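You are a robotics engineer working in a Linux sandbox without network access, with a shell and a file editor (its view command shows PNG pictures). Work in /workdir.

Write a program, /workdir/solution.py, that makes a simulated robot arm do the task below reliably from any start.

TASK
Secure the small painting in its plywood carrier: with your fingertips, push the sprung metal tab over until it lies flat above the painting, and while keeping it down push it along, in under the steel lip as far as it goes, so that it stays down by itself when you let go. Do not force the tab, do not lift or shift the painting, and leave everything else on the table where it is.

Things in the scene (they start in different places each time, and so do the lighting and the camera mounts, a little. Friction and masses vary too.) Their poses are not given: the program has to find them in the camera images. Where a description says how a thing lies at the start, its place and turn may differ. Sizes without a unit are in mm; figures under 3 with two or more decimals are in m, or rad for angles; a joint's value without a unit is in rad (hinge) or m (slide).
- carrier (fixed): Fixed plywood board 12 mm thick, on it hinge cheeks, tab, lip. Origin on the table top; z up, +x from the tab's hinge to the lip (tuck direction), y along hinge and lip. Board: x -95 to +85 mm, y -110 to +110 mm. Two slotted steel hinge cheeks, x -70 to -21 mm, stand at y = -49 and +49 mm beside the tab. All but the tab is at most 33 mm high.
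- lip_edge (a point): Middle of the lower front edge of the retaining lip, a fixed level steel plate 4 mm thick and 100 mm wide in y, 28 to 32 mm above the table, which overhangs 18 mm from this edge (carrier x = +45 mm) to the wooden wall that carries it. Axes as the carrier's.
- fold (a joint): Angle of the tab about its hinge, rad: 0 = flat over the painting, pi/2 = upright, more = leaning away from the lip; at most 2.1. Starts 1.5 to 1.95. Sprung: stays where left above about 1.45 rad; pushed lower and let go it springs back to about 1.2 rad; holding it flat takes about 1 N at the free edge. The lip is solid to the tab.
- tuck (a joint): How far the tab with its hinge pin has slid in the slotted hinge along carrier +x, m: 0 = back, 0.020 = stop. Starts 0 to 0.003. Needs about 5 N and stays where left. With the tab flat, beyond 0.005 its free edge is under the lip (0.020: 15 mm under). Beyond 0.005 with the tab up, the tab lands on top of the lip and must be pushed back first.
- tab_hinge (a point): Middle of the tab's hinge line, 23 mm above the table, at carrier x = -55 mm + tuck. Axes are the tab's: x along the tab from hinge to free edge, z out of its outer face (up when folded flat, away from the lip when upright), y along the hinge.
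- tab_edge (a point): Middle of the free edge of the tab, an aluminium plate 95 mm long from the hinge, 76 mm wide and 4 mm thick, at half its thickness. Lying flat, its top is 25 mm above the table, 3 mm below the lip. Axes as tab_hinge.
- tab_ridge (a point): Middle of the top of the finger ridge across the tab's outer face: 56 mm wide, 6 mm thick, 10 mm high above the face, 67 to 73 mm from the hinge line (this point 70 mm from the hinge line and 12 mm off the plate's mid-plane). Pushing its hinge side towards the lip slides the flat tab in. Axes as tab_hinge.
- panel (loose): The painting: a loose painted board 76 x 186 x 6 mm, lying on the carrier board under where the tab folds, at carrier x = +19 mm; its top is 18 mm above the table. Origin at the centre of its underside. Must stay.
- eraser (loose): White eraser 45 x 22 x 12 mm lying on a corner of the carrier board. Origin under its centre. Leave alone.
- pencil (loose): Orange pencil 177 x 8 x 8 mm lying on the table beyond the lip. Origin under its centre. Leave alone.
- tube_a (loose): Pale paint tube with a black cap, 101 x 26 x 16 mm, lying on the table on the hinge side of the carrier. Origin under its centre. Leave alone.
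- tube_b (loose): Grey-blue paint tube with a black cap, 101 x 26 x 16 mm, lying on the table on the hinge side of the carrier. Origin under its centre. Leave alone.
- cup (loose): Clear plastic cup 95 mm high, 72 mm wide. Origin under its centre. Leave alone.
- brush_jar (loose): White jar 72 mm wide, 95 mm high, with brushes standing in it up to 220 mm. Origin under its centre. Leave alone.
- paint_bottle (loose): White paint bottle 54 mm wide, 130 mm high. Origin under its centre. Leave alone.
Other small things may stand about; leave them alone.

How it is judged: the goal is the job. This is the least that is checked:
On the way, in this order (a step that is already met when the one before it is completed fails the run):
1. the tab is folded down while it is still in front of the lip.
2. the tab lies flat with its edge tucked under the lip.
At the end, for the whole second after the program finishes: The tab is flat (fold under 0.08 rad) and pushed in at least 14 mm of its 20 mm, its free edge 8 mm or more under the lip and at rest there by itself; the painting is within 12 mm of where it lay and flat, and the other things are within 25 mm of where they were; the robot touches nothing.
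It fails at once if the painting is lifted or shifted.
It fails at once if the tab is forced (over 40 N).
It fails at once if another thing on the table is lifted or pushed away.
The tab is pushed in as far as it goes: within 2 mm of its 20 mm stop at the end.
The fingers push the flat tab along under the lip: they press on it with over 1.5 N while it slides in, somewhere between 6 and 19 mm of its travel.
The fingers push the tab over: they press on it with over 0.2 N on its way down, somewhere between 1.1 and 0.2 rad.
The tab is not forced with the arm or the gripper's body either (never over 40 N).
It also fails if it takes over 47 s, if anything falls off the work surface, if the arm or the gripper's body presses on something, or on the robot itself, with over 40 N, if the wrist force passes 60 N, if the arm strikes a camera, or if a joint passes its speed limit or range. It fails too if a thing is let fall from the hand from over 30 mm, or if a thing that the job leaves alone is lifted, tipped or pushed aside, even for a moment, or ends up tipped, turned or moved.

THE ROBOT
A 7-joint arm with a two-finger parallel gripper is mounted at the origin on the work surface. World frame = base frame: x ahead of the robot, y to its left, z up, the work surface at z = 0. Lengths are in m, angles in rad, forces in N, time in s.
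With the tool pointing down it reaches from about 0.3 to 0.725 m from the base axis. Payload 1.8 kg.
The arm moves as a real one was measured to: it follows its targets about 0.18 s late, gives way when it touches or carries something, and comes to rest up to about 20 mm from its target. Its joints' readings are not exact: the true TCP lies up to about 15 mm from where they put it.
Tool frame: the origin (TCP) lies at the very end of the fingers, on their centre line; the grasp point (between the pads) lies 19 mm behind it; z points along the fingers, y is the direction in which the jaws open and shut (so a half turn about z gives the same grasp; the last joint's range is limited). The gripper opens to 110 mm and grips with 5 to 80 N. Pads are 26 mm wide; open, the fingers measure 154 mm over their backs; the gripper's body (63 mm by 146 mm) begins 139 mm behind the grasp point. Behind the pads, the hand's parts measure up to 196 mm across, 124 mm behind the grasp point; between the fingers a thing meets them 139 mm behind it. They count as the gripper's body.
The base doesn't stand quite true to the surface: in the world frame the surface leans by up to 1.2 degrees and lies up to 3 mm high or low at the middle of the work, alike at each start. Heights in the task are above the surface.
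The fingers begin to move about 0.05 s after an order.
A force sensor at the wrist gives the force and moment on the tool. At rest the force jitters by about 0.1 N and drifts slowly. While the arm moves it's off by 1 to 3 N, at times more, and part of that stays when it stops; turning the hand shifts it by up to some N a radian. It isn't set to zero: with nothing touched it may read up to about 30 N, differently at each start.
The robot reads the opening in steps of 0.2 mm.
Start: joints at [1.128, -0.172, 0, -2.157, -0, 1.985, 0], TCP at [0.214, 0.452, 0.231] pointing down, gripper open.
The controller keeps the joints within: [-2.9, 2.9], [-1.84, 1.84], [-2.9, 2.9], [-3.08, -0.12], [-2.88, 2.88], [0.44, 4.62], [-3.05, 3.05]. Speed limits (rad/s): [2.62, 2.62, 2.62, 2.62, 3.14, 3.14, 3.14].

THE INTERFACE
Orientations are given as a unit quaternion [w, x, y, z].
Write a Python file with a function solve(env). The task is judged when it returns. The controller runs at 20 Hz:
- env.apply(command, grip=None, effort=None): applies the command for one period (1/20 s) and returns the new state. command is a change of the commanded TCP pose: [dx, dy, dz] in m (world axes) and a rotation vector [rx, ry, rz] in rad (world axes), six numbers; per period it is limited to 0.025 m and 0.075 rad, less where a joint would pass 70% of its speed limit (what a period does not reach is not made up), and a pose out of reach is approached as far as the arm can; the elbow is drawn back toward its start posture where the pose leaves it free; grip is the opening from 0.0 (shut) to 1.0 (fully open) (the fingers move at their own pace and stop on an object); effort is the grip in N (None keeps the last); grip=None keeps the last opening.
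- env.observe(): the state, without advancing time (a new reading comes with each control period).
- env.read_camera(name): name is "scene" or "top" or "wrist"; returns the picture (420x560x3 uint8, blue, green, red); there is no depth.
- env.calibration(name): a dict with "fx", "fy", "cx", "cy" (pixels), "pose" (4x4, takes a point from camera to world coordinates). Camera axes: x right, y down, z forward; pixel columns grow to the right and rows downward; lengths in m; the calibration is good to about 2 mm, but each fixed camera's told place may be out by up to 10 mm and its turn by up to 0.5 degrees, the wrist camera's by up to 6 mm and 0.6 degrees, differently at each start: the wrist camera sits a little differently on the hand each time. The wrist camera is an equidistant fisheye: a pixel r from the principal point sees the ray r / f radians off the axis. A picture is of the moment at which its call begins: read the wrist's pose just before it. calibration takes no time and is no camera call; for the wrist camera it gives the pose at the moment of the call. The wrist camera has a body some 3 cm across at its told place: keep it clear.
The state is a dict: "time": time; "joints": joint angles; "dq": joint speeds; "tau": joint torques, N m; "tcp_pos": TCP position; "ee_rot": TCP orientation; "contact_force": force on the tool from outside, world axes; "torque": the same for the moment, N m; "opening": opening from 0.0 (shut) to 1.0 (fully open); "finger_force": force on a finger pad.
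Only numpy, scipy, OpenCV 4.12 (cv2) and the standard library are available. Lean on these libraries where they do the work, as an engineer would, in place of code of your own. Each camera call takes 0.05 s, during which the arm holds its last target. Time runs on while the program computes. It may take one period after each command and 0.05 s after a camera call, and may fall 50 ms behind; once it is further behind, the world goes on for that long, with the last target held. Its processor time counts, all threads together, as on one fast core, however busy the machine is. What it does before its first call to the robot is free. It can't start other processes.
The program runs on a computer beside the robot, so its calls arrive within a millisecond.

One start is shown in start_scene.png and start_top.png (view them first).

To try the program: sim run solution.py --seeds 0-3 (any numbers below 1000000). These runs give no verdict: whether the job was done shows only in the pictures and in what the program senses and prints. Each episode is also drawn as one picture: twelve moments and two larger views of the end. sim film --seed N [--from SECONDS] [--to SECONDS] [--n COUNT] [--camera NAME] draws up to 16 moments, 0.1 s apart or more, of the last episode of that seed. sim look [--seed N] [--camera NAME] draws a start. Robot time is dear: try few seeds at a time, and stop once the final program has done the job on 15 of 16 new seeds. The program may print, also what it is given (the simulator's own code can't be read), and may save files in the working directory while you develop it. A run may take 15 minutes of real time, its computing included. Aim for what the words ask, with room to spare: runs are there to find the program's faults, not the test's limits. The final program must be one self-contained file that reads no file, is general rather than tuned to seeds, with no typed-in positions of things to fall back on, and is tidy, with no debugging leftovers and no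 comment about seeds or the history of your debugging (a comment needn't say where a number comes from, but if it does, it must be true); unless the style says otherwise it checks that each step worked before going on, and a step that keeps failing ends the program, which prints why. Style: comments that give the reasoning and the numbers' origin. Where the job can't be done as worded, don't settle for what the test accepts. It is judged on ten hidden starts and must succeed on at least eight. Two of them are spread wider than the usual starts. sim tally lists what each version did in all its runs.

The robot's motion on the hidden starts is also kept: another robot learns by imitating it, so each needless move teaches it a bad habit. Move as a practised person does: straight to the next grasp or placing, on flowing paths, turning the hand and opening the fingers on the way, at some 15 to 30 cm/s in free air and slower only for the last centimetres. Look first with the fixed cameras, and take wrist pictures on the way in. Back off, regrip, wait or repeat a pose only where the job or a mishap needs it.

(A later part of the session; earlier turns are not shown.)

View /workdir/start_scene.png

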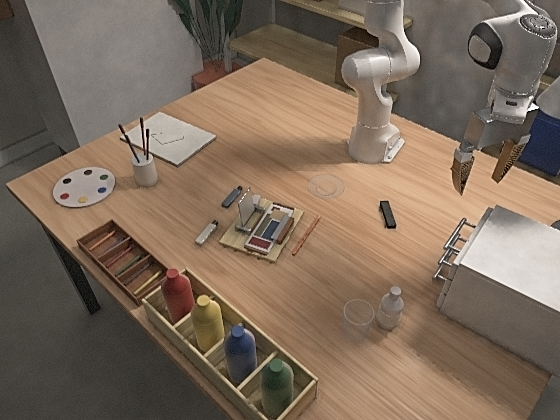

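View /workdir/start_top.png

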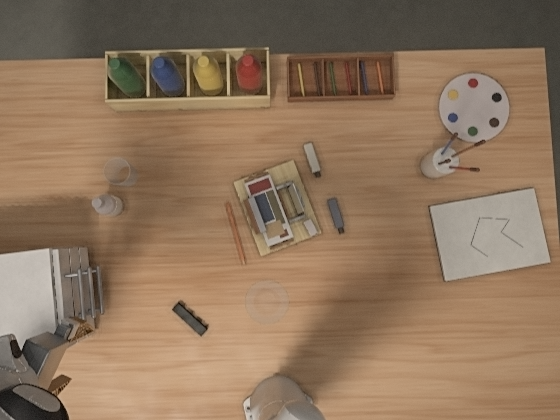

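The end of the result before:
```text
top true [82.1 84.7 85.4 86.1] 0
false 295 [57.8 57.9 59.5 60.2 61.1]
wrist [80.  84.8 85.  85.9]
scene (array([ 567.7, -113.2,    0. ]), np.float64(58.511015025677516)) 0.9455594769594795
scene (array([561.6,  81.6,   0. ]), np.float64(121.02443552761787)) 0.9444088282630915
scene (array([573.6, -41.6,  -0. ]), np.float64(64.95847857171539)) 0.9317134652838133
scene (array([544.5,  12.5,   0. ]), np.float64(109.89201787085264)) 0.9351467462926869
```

```bash
cd /workdir; sim run solution.py --seeds 5000-5003 | tee r1.txt
```

```text
seed 5000: ran (8.66 s, 0.16 s of it while the program computed)
  peaks (forces smoothed over 0.04 s; joint_speed as a share of its limit): {'wrist_N': 14.26, 'joint_speed': 0.21}
  printed:
    Done: the tab was pushed to its stop and stays down (travel seen: 20.2 of 20 mm).
seed 5001: ran (8.72 s, 0.17 s of it while the program computed)
  peaks (forces smoothed over 0.04 s; joint_speed as a share of its limit): {'wrist_N': 14.1, 'joint_speed': 0.3}
  printed:
    Done: the tab was pushed to its stop and stays down (travel seen: 19.2 of 20 mm).
seed 5002: ran (8.27 s, 0.17 s of it while the program computed)
  peaks (forces smoothed over 0.04 s; joint_speed as a share of its limit): {'wrist_N': 13.91, 'joint_speed': 0.21}
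  printed:
    Done: the tab was pushed to its stop and stays down (travel seen: 19.5 of 20 mm).
seed 5003: ran (9.14 s, 0.14 s of it while the program computed)
  peaks (forces smoothed over 0.04 s; joint_speed as a share of its limit): {'wrist_N': 11.85, 'joint_speed': 0.24}
  printed:
    Done: the tab was pushed to its stop and stays down (travel seen: 20.0 of 20 mm).
seed 5000 drawn, picture: /workdir/pics/film_15_5000.png
seed 5001 drawn, picture: /workdir/pics/film_15_5001.png
seed 5002 drawn, picture: /workdir/pics/film_15_5002.png
seed 5003 drawn, picture: /workdir/pics/film_15_5003.png
4 run
```

```bash
cd /workdir; sim film --seed 5001 --from 3.2 --to 7.7 --n 16 --camera wrist
```

```bash
cd /workdir; sim run solution.py --seeds 5004-5009 | grep -v drawn | tee r2.txt
```

```text
picture: /workdir/pics/part_0_5001.png
```

```text
seed 5004: ran (9.18 s, 0.08 s of it while the program computed)
  peaks (forces smoothed over 0.04 s; joint_speed as a share of its limit): {'wrist_N': 12.89, 'joint_speed': 0.33}
  printed:
    Done: the tab was pushed to its stop and stays down (travel seen: 20.8 of 20 mm).
seed 5005: ran (8.33 s, 0.13 s of it while the program computed)
  peaks (forces smoothed over 0.04 s; joint_speed as a share of its limit): {'wrist_N': 16.54, 'joint_speed': 0.3}
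  printed:
    Done: the tab was pushed to its stop and stays down (travel seen: 18.8 of 20 mm).
seed 5006: ran (8.69 s, 0.09 s of it while the program computed)
  peaks (forces smoothed over 0.04 s; joint_speed as a share of its limit): {'wrist_N': 12.95, 'joint_speed': 0.27}
  printed:
    Done: the tab was pushed to its stop and stays down (travel seen: 19.8 of 20 mm).
seed 5007: ran (9.62 s, 0.07 s of it while the program computed)
  peaks (forces smoothed over 0.04 s; joint_speed as a share of its limit): {'wrist_N': 12.77, 'joint_speed': 0.3}
  printed:
    Done: the tab was pushed to its stop and stays down (travel seen: 20.8 of 20 mm).
seed 5008: ran (9.66 s, 0.11 s of it while the program computed)
  peaks (forces smoothed over 0.04 s; joint_speed as a share of its limit): {'wrist_N': 12.93, 'joint_speed': 0.34}
  printed:
    Done: the tab was pushed to its stop and stays down (travel seen: 20.8 of 20 mm).
seed 5009: ran (9.1 s, 0.1 s of it while the program computed)
  peaks (forces smoothed over 0.04 s; joint_speed as a share of its limit): {'wrist_N': 12.22, 'joint_speed': 0.23}
  printed:
    Done: the tab was pushed to its stop and stays down (travel seen: 20.5 of 20 mm).
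6 run
```

View /workdir/pics/part_0_5001.png

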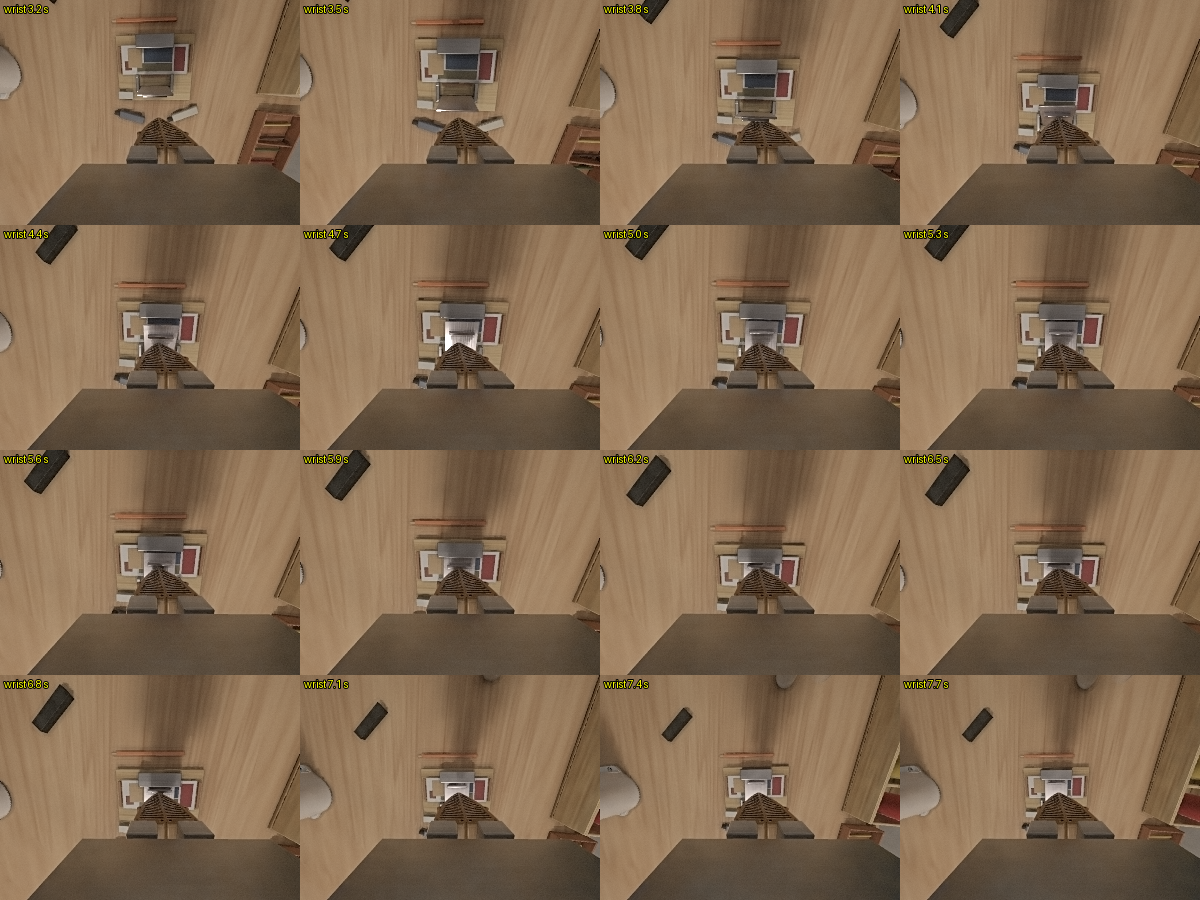

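```bash
cd /workdir; sim run solution.py --seeds 5010-5015 | grep -v drawn | tee r3.txt; mkdir -p ends; for s in $(seq 5000 5015); do f=$(sim look --seed $s --camera top | awk '{print $2}'); mv $f ends/top_$s.png; done; python3 -c "
import cv2,glob
F=[cv2.imread(glob.glob(f'pics/film_*_{s}.png')[0]) for s in range(5000,5016)]
im=[cv2.resize(f[835:965,230:400],None,fx=2.6,fy=2.6,interpolation=cv2.INTER_CUBIC) for f in F]
cv2.imwrite('z.png',cv2.vconcat([cv2.hconcat(im[i*4:i*4+4]) for i in range(4)]))
im=[]
for s,f in zip(range(5000,5016),F):
    a=cv2.resize(cv2.imread(f'ends/top_{s}.png'),(600,450))[70:330,70:530];b=f[675:,600:][70:330,70:530]
    im.append(cv2.resize(cv2.vconcat([a,b]),None,fx=.9,fy=.9))
cv2.imwrite('z2.png',cv2.vconcat([cv2.hconcat(im[i*4:i*4+4]) for i in range(4)]))"; sim tally
```

View /workdir/z.png

View /workdir/z2.png

```text
seed 5010: ran (9.62 s, 0.12 s of it while the program computed)
  peaks (forces smoothed over 0.04 s; joint_speed as a share of its limit): {'wrist_N': 12.47, 'joint_speed': 0.28}
  printed:
    Done: the tab was pushed to its stop and stays down (travel seen: 19.0 of 20 mm).
seed 5011: ran (9.22 s, 0.12 s of it while the program computed)
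  peaks (forces smoothed over 0.04 s; joint_speed as a share of its limit): {'wrist_N': 12.66, 'joint_speed': 0.24}
  printed:
    Done: the tab was pushed to its stop and stays down (travel seen: 18.0 of 20 mm).
seed 5012: ran (8.27 s, 0.12 s of it while the program computed)
  peaks (forces smoothed over 0.04 s; joint_speed as a share of its limit): {'wrist_N': 13.94, 'joint_speed': 0.28}
  printed:
    Done: the tab was pushed to its stop and stays down (travel seen: 19.8 of 20 mm).
seed 5013: ran (8.87 s, 0.12 s of it while the program computed)
  peaks (forces smoothed over 0.04 s; joint_speed as a share of its limit): {'wrist_N': 12.96, 'joint_speed': 0.22}
  printed:
    Done: the tab was pushed to its stop and stays down (travel seen: 20.8 of 20 mm).
seed 5014: ran (8.75 s, 0.1 s of it while the program computed)
  peaks (forces smoothed over 0.04 s; joint_speed as a share of its limit): {'wrist_N': 12.82, 'joint_speed': 0.29}
  printed:
    Done: the tab was pushed to its stop and stays down (travel seen: 19.8 of 20 mm).
seed 5015: ran (9.57 s, 0.17 s of it while the program computed)
  peaks (forces smoothed over 0.04 s; joint_speed as a share of its limit): {'wrist_N': 12.93, 'joint_speed': 0.29}
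  printed:
    Done: the tab was pushed to its stop and stays down (travel seen: 19.8 of 20 mm).
6 run
version 1, probe0.py: 1 runs, on seeds 0; peak wrist force 0 N, highest fall 0 mm, largest shift of a thing to be left alone 0 mm
version 2, probe1.py: 1 runs, on seeds 0; peak wrist force 2 N, highest fall 0 mm, largest shift of a thing to be left alone 0 mm
version 3, dev.py: 1 runs, on seeds 0; peak wrist force 17 N, highest fall 0 mm, largest shift of a thing to be left alone 0 mm
version 4, dev.py: 3 runs, on seeds 12,46,63; peak wrist force 14 N, highest fall 0 mm, largest shift of a thing to be left alone 0 mm
version 5, dev.py: 3 runs, on seeds 6,31,112; peak wrist force 17 N, highest fall 0 mm, largest shift of a thing to be left alone 0 mm
version 6, fa.py: 1 runs, on seeds 3; peak wrist force 13 N, highest fall 0 mm, largest shift of a thing to be left alone 0 mm
version 7, fb.py: 1 runs, on seeds 4; peak wrist force 14 N, highest fall 0 mm, largest shift of a thing to be left alone 0 mm
version 8, solution.py as it stands: 16 runs, on seeds 5000-5015; peak wrist force 16 N, highest fall 0 mm, largest shift of a thing to be left alone 0 mm
```

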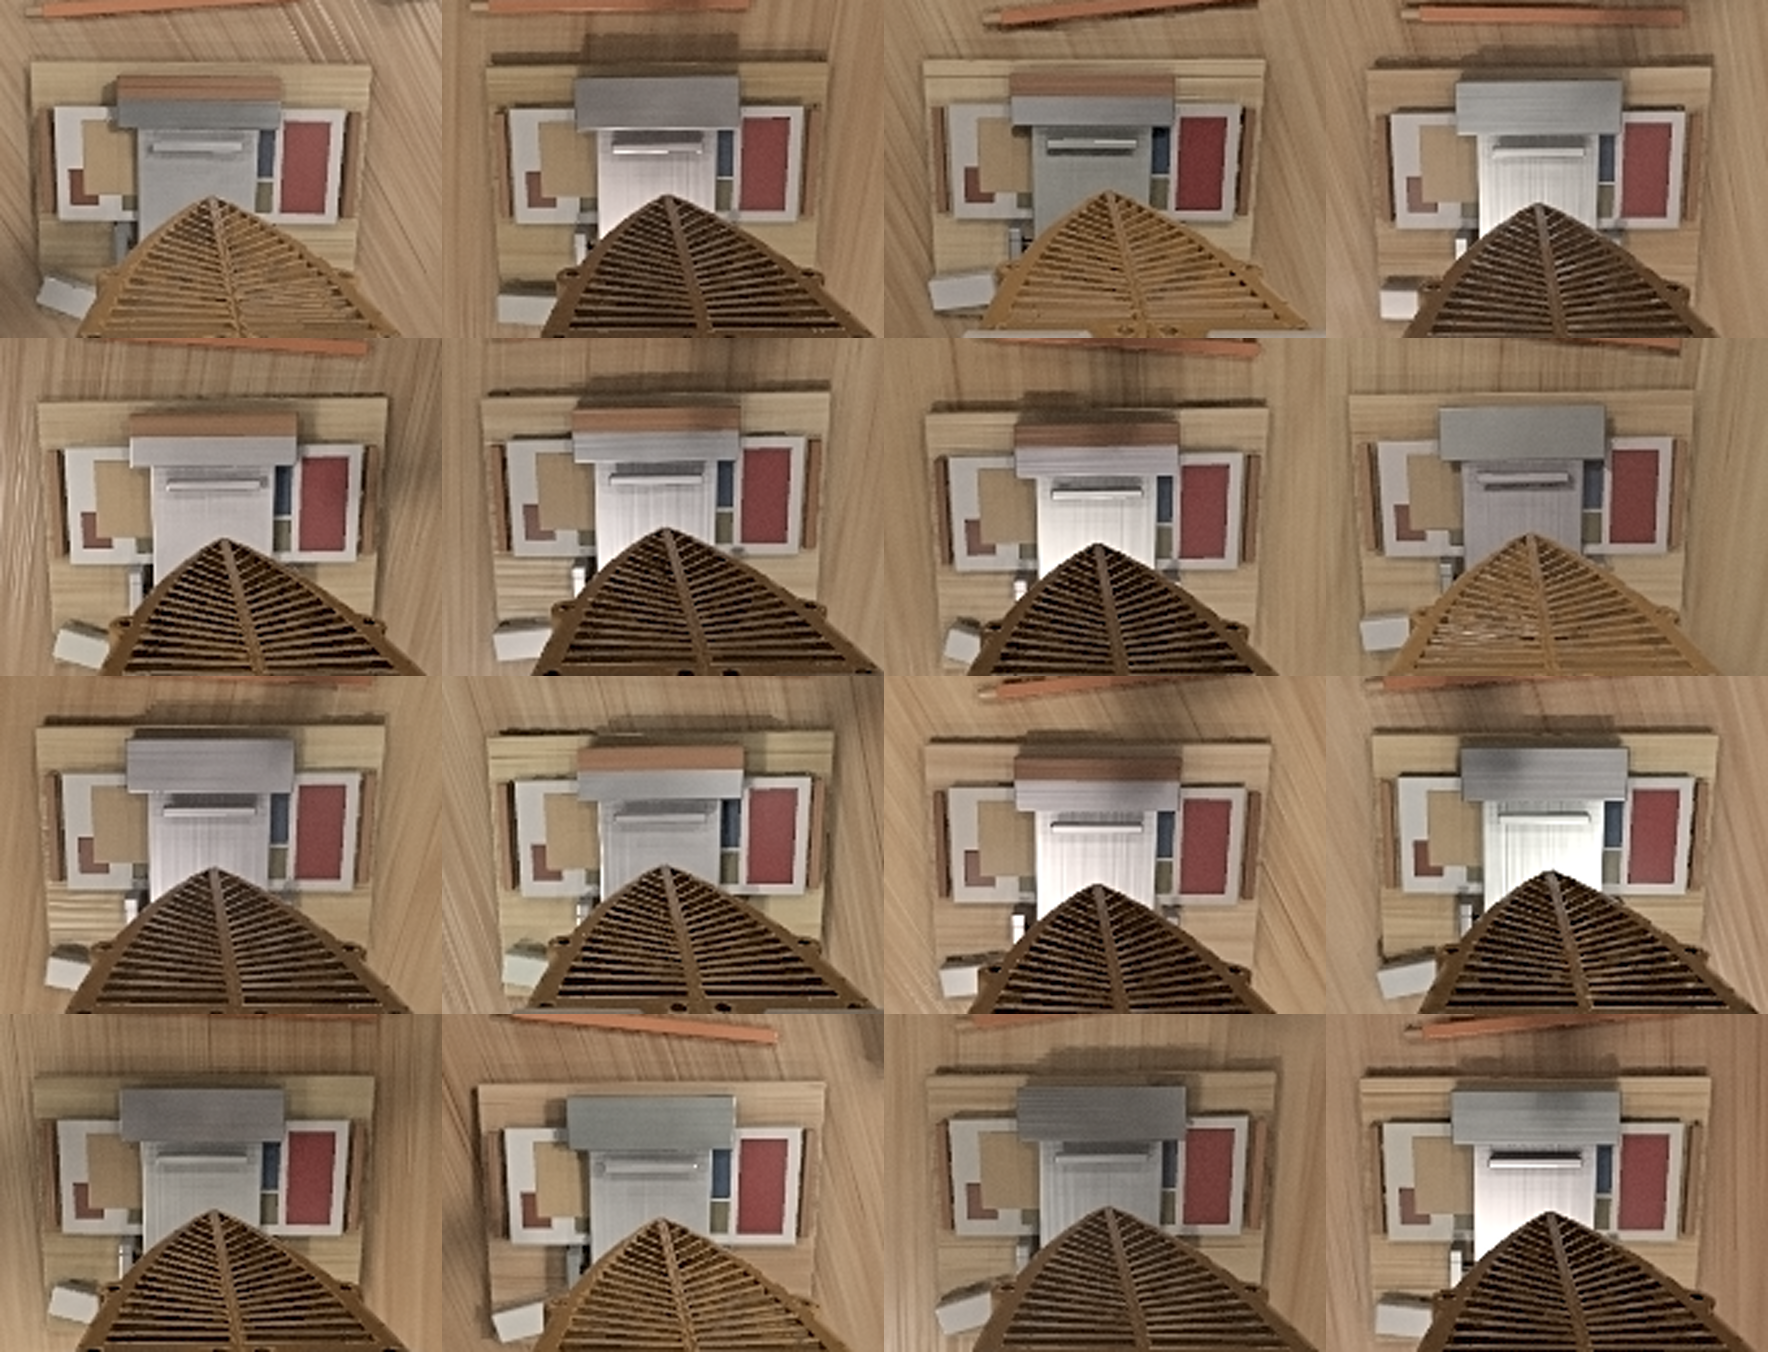

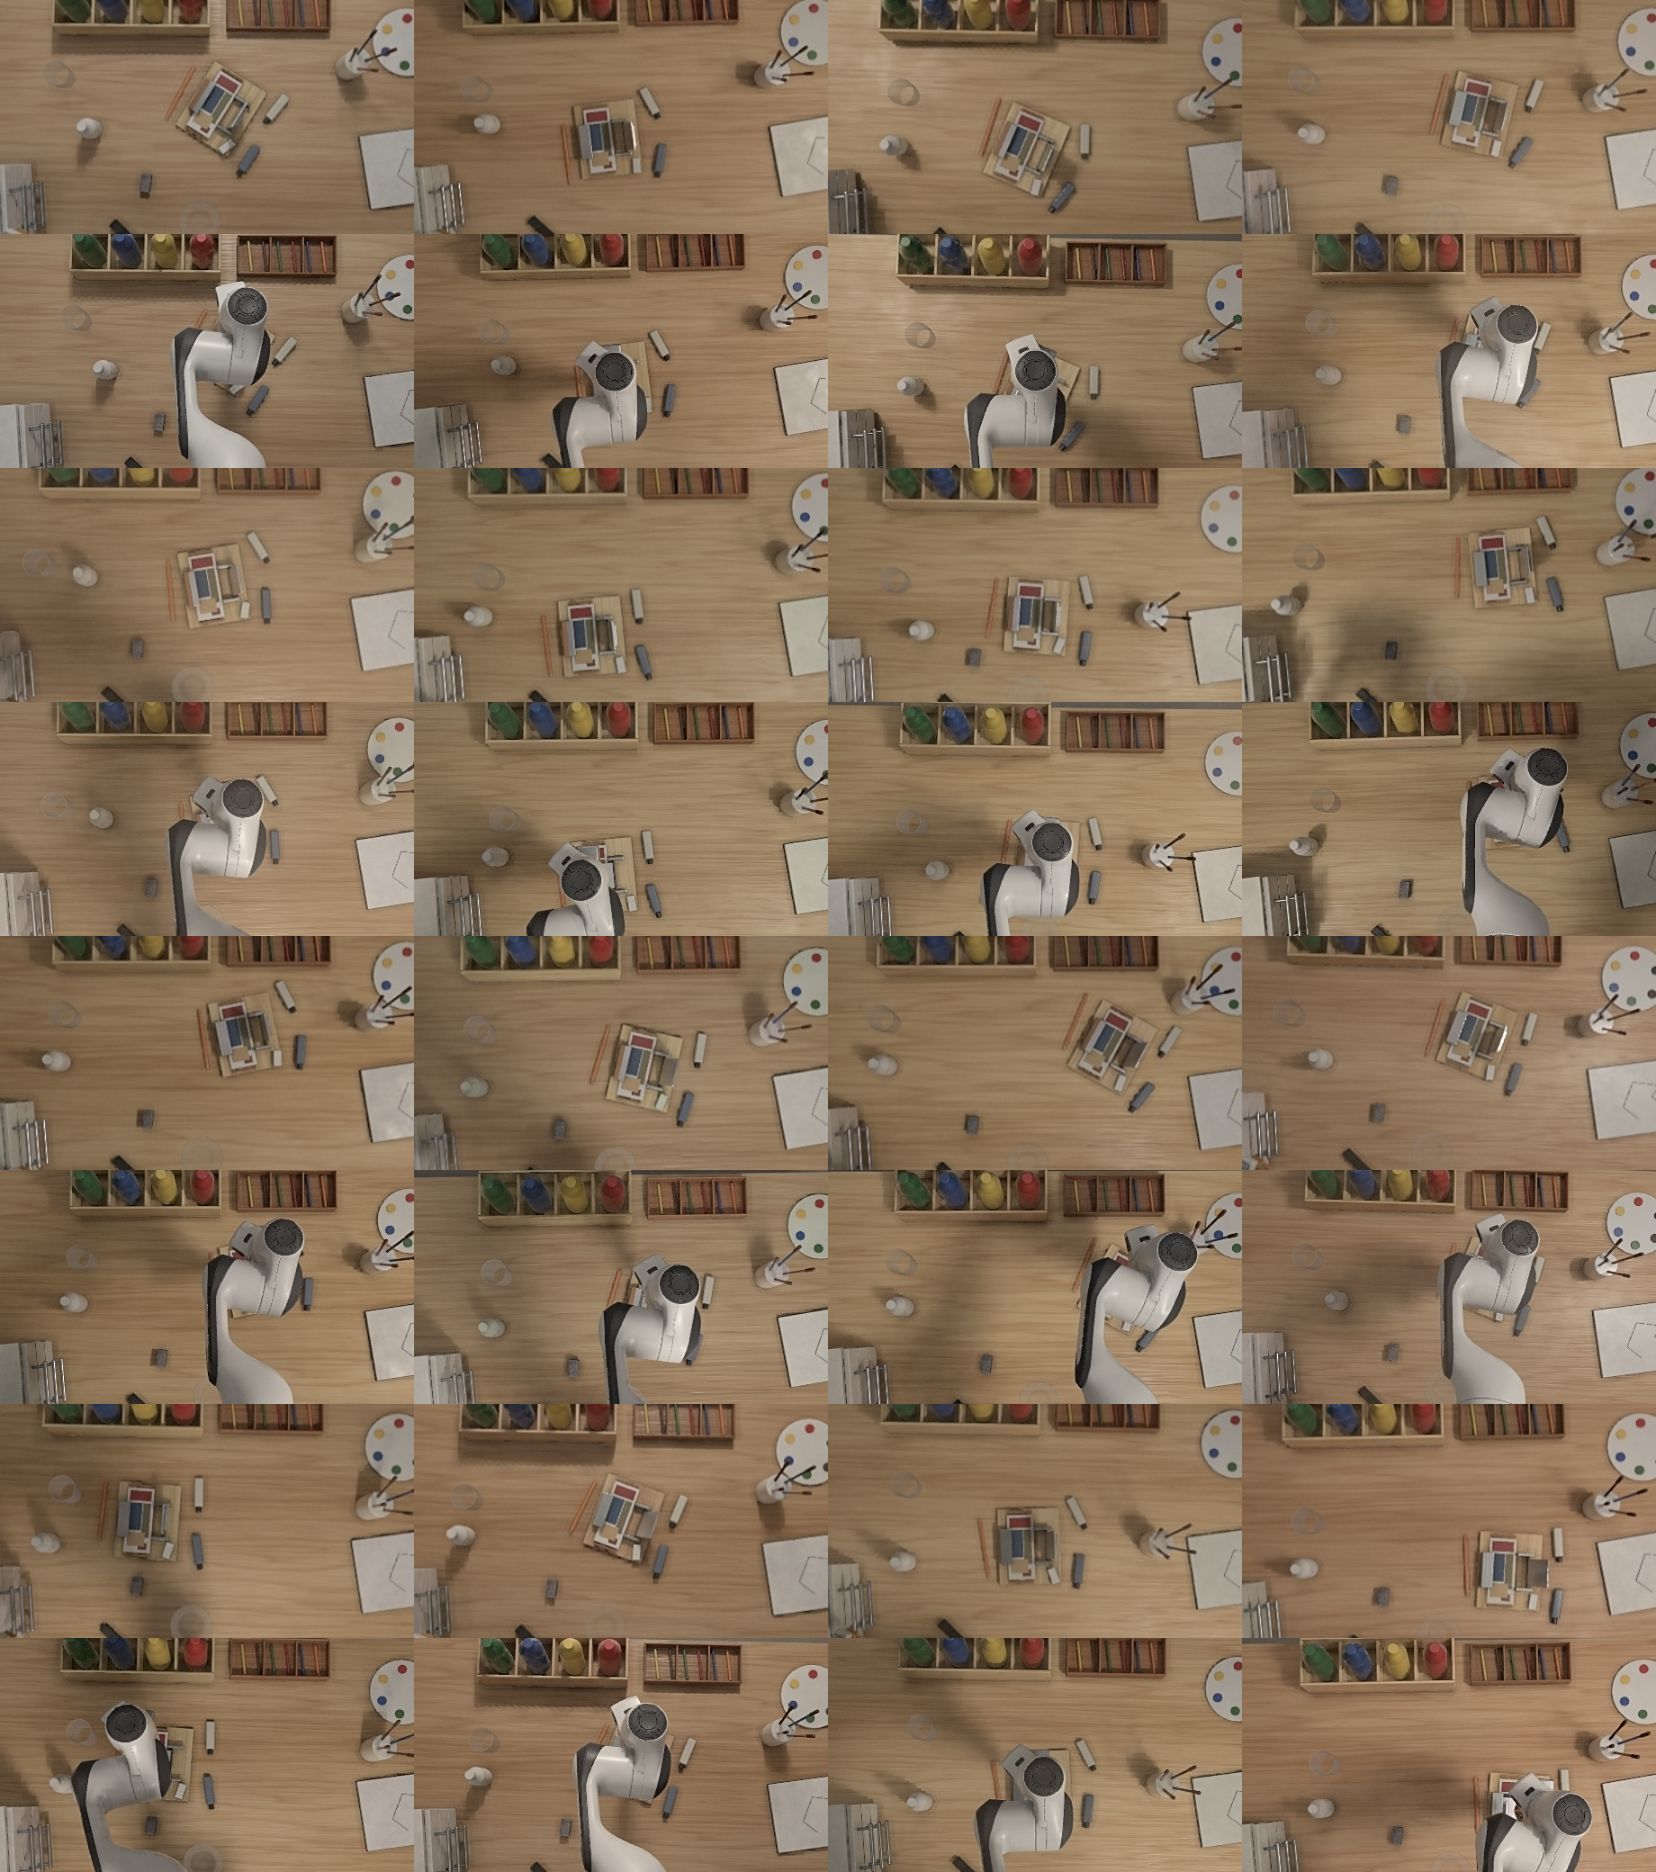

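```bash
cd /workdir; python3 -c "
import cv2,glob,numpy as np
im=[]
for s,rd in [(5011,18.0),(5005,18.8),(5010,19.0),(5003,20.0),(5007,20.8),(5008,20.8)]:
    f=cv2.imread(glob.glob(f'pics/film_*_{s}.png')[0])
    a=cv2.resize(f[850:910,268:364],None,fx=6,fy=6,interpolation=cv2.INTER_CUBIC)
    g=f[850:910,303:325].mean((1,2));d=np.diff(g)
    print(s,rd,[(i,int(d[i])) for i in range(20,50) if abs(d[i])>7])
    cv2.putText(a,f'{s} {rd}',(5,25),0,.8,(0,0,255),2);im.append(a)
cv2.imwrite('z.png',cv2.vconcat([cv2.hconcat(im[:3]),cv2.hconcat(im[3:])]))"; sed -n '/^class Job/,$p' solution.py
```

View /workdir/z.png

```text
5011 18.0 [(22, -8), (24, 10), (28, 8), (31, 8), (32, -7), (36, -50), (37, 13), (38, 93), (39, 21), (40, 9), (41, -31), (44, 19), (45, 7)]
5005 18.8 [(20, 27), (23, 11), (27, 7), (30, 7), (31, -25), (32, -37), (33, -7), (36, -13), (37, 75), (38, 39), (39, 8), (40, -45), (43, 12), (44, 13)]
5010 19.0 [(24, 25), (25, 28), (28, -8), (29, 9), (36, -20), (37, -12), (40, -44), (41, 32), (42, 100), (43, 10), (44, -30), (48, 18)]
5003 20.0 [(31, 9), (35, -14), (36, -47), (41, 75), (42, 21), (44, -43), (45, 13), (47, 20), (48, 7)]
5007 20.8 [(30, -21), (31, 11), (32, -8), (35, -10), (36, 39), (39, -48), (40, -25), (41, 19), (42, 15), (43, 35)]
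5008 20.8 [(28, 12), (29, -71), (30, -7), (33, -10), (34, 22), (35, 90), (36, -8), (38, -32), (41, 18), (42, 7)]
class Job:
    """The steps of the task. All goals are for the tip, in carrier coordinates."""

    def __init__(self, env):
        self.env = env
        self.carrier = find_carrier(env)
        # Fingers down, tool x towards the lip. The hand's narrow side then faces whatever
        # stands behind the tab, and the camera has the painting in view all the way.
        self.heading = Rotation.from_euler("xz", [np.pi, self.carrier.yaw])
        self.arm = Arm(env, self.heading)
        self.tip_offset = TIP
        self.goal = self.goal_for(self.arm.target)
        self.correction = np.zeros(3)  # of the latest picture, still to be blended in
        self.force_zero = self.arm.state["contact_force"]

    def goal_for(self, tcp):
        return self.carrier.to_local(tcp + self.heading.apply(self.tip_offset))

    def tip(self):
        state = self.arm.state
        return self.carrier.to_local(state["tcp_pos"] + tool_rotation(state).apply(self.tip_offset))

    def force(self):
        """Force on the tool along the carrier's axes, relative to `force_zero`."""
        return (self.arm.state["contact_force"] - self.force_zero) @ self.carrier.axes

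    def step(self, goal, trimming=False):
        self.goal = goal
        self.arm.step(self.carrier.to_world(goal) - self.heading.apply(self.tip_offset), trimming)

    def follow(self, path, to_row=-1, until=None, free=True):
        """Go on along `path` as far as a row. Returns True if `until()` ended it sooner.

        `free` says that nothing firm should be met, so a hard contact is a failure.
        """
        while path.clock < path.row_times[to_row]:
            # Make up the period that a picture took, so that the hand keeps its pace.
            held = min(self.env.observe()["time"] - self.arm.state["time"], PERIOD)
            self.correction *= 0.75
            goal = path.advance(PERIOD + held) + self.correction
            self.step(goal, trimming=free and goal[2] > FLAT_Z + 7)
            if until and until():
                return True
            if free and np.linalg.norm(self.force()) > BUMP_FORCE:
                raise StepFailed("the hand met something unexpected")
        return False

    def look(self, at_tip=False):
        """Refit the carrier, and the tip if asked, from a wrist picture.

        Returns the picture, or None if the painting is unclear; the last fit then stands.
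        """
        picture = Picture(self.env, "wrist")
        carrier = fit_carrier(picture, self.carrier)
        if not carrier:
            return None
        self.carrier = carrier
        # If the tip is unclear the calibration's own stands, which is good to about 8 mm.
        if at_tip and (tip := find_tip(picture)) is not None:
            self.tip_offset = tip
        # The hand's goal stays the same point in the world, so it does not jerk.
        goal = self.goal_for(self.arm.goals[-1])
        self.correction += goal - self.goal
        self.goal = goal
        return picture

    def must_look(self, at_tip=False):
        """Like `look`, where the job cannot go on without the picture."""
        for _ in range(ATTEMPTS):
            if picture := self.look(at_tip):
                return picture
        raise StepFailed("the wrist camera does not show the painting")

    def fold(self):
        """Go straight over to the tab, hook down behind it and push it flat."""
        # At this height the tip clears the tab (118 mm) and the paint bottle (130 mm).
        above = np.array([HOOK[0][0], 0, 195])
        way = above - self.goal
        lead_in = [(*self.goal, 280), (*(above - capped(0.6 * way, 200)), 280),
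                   (*(above - capped(0.3 * way, 60)), 240)]
        path = Path(lead_in + HOOK + ARC + PRESS)
        # One picture before going down, to be sure of missing the tab; lower down, the tab
        # can hide the tip. Another as the stroke begins, since the error of the joint
        # readings changes with the posture.
        self.follow(path, to_row=len(lead_in))
        self.must_look(at_tip=True)
        self.follow(path, to_row=len(lead_in) + 3)
        self.look()
        picture = self.press_flat(path)
        tuck = read_tuck(picture, self.carrier) if picture else None
        if tuck is not None and tuck > LIP_TUCK + 1.5:
            raise StepFailed(f"the tab came down on the lip, {tuck:.0f} mm forward")

    def press_again(self):
        """Put the tip back behind the ridge of a tab that is only partly under the lip."""
        x = PRESS[0][0]
        self.press_flat(Path([(*self.goal, 150), (x, 0, 80, 150), (x, 0, 45, 60)] + PRESS))

    def press_flat(self, path):
        """Follow `path` until the tab is felt to lie flat. Returns what `look` gives there."""
        def recent_force():
            return np.median([state["contact_force"] for state in self.arm.states[-12:-2]], axis=0)

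        def landed():
            # The last half second is the baseline, so the spring and the sensor's drift
            # drop out. The tip must also have slowed to half its 1.25 mm per period.
            rise = self.arm.state["contact_force"][2] - recent_force()[2]
            return self.tip()[2] < RIDGE_Z + 5 and rise > FLAT_FORCE and self.arm.moved(1)[2] > -0.6

        if not self.follow(path, until=landed):
            raise StepFailed("the fingertips did not feel the tab lie flat")
        self.force_zero = recent_force()
        picture = self.look()
        # The camera's mount leaves up to 6 mm of doubt in height; the ridge is 10 mm high.
        height = self.tip()[2] - FLAT_Z
        if abs(height) > 9:
            raise StepFailed(f"the fingertips stopped {height:+.0f} mm from the flat tab's face")
        return picture

    def tuck(self):
        """Keep the tab down and push its ridge along until it stops."""
        at_stop = RIDGE_X - RIDGE_HALF + FULL_TUCK
        # The arm was measured to give about 3 mm per N sideways, so the goal runs well ahead
        # of the tip: some 35 mm of travel and 35 mm of give. The first few periods take up
        # slack quickly; then 50 mm/s keeps the knock at the stop to about 10 N.
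        for speed in [90] * 3 + [50] * 50:
            # Downward it gives about 1 mm per N: this mends an eighth of the error each period.
            lift = np.clip(0.12 * (self.force()[2] - HOLD_FORCE), -1, 1)
            self.step(self.goal + (speed * PERIOD, 0, lift))
            push, short = -self.force()[0], at_stop - self.tip()[0]
            stalled = np.linalg.norm(self.arm.moved(3)) < 1
            # Against the lip's edge it would stall 15 mm short; 7 mm tells the two apart.
            if push > STOP_FORCE and stalled and abs(short) < 7:
                return
            if push > JAM_FORCE or short < -10:
                break
        raise StepFailed(f"the push ended {-short:+.0f} mm from the stop with {push:.0f} N")

    def let_go(self):
        """Ease off the push and rise clear, never dragging the tab back."""
        x, y, z = self.goal_for(self.arm.state["tcp_pos"])
        # The trim belongs to the way in and would pull the rising hand aside.
        self.goal = self.goal_for(self.arm.target)
        self.arm.trim[:] = self.correction[:] = 0
        # Still leaning 8 mm forward as the pressure comes off, then up by the tab's length,
        # so that a tab that is not caught is free to spring up and show it.
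        path = Path([(*self.goal, 200), (x + 8, y, z, 150), (x + 2, y, z + 15, 120),
                     (x, y, z + 45, 200), (x - 10, y, z + 80, 200), (x - 15, y, z + 95, 60)],
                    from_rest=False)
        self.follow(path, free=False)
        for _ in range(round(Arm.LAG / PERIOD)):  # the arm catches up with its goal
            self.step(self.goal)
        self.force_zero = self.arm.state["contact_force"]

    def push_back(self):
        """Slide a sprung-up tab back in its slots, so that it can come down before the lip."""
        # Down on the lip side, then against the inner face 30 mm above the hinge: the tab
        # leans back to its limit and then slides. The path allows for the arm's give.
        x, y, z = self.goal
        path = Path([(x, y, z, 150), (x, y, 150, 150), (50, 0, 150, 150), (50, 0, 53, 120),
                     (10, 0, 53, 100), (-25, 0, 53, 60), (-95, 0, 53, 50)])
        self.follow(path, to_row=4)
        pushed_home = self.follow(path, until=lambda: self.force()[0] > STOP_FORCE, free=False)
        x, y, z = self.goal_for(self.arm.state["tcp_pos"])
        self.follow(Path([(*self.goal, 200), (x + 5, y, z, 150), (x + 15, y, z + 40, 200),
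                          (x + 15, y, 170, 200)], from_rest=False), free=False)
        if not pushed_home:
            raise StepFailed("the tab could not be pushed back")

    def secure(self):
        """Do the job, check it by eye, and take up a failed try from where the tab is."""
        steps = [self.fold, self.tuck]
        for attempt in range(1, ATTEMPTS + 1):
            problem = None
            try:
                for step in steps:
                    step()
            except StepFailed as failure:
                problem = str(failure)
            self.let_go()
            picture = self.must_look()
            if tab_is_down(picture, self.carrier):
                tuck = read_tuck(picture, self.carrier)
                # The stop was felt, so the reading has only to agree within its own error.
                if not problem and (tuck is None or tuck > FULL_TUCK - 3):
                    seen = "unclear" if tuck is None else f"{tuck:.1f} of {FULL_TUCK} mm"
                    print(f"Done: the tab was pushed to its stop and stays down (travel seen: {seen}).")
                    return
                problem = problem or f"the tab is only {tuck:.0f} mm in"
                steps = [self.press_again, self.tuck]
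            else:
                problem = problem or "the tab sprang up again"
                steps = [self.push_back, self.fold, self.tuck]
            print(f"Try {attempt} failed: {problem}.")
        raise StepFailed(f"{problem}, after {ATTEMPTS} tries")


def solve(env):
    try:
        Job(env).secure()
    except StepFailed as failure:
        print(f"Stopped: {failure}.")
```

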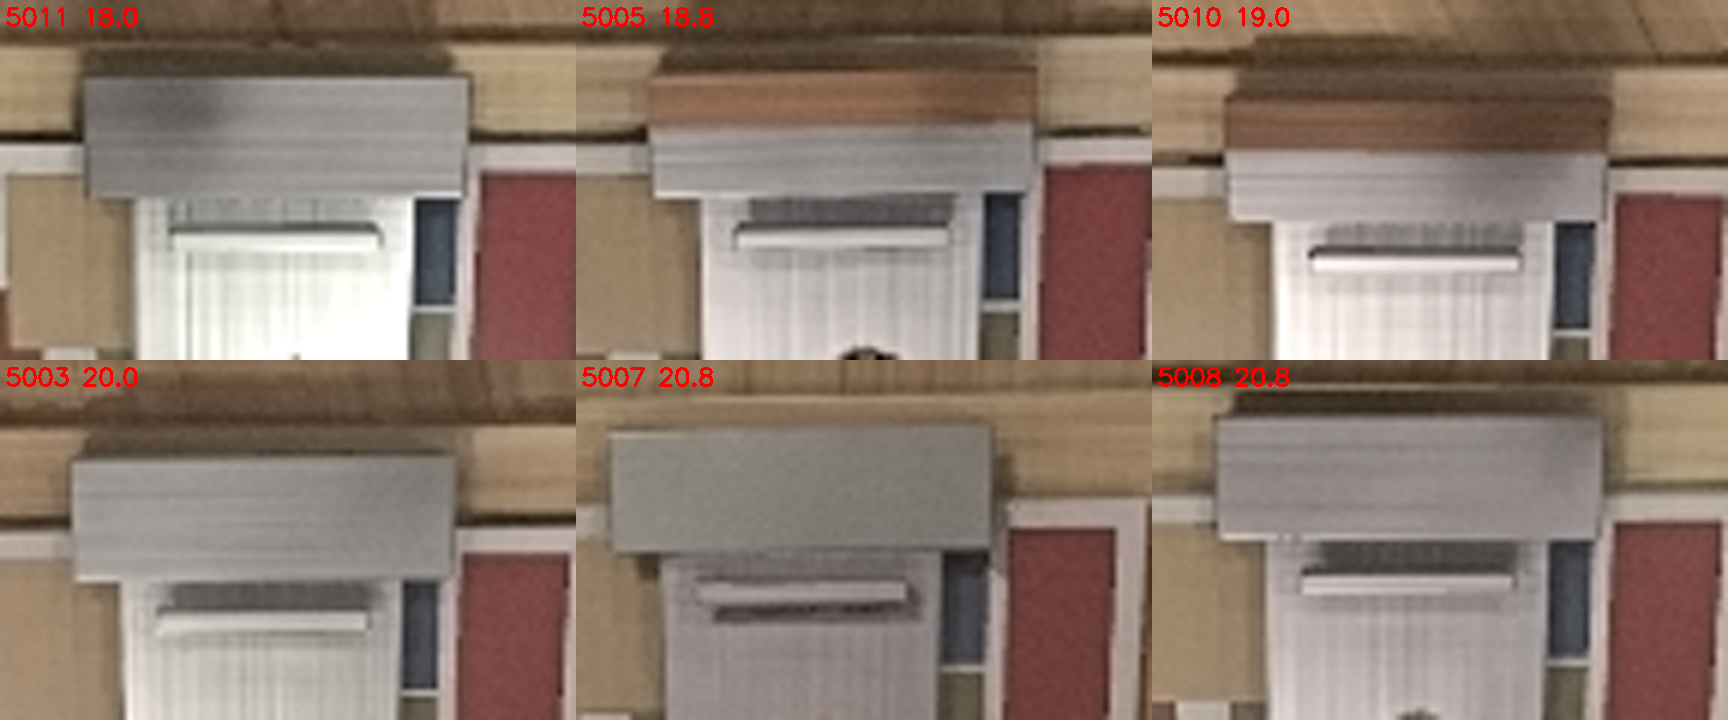

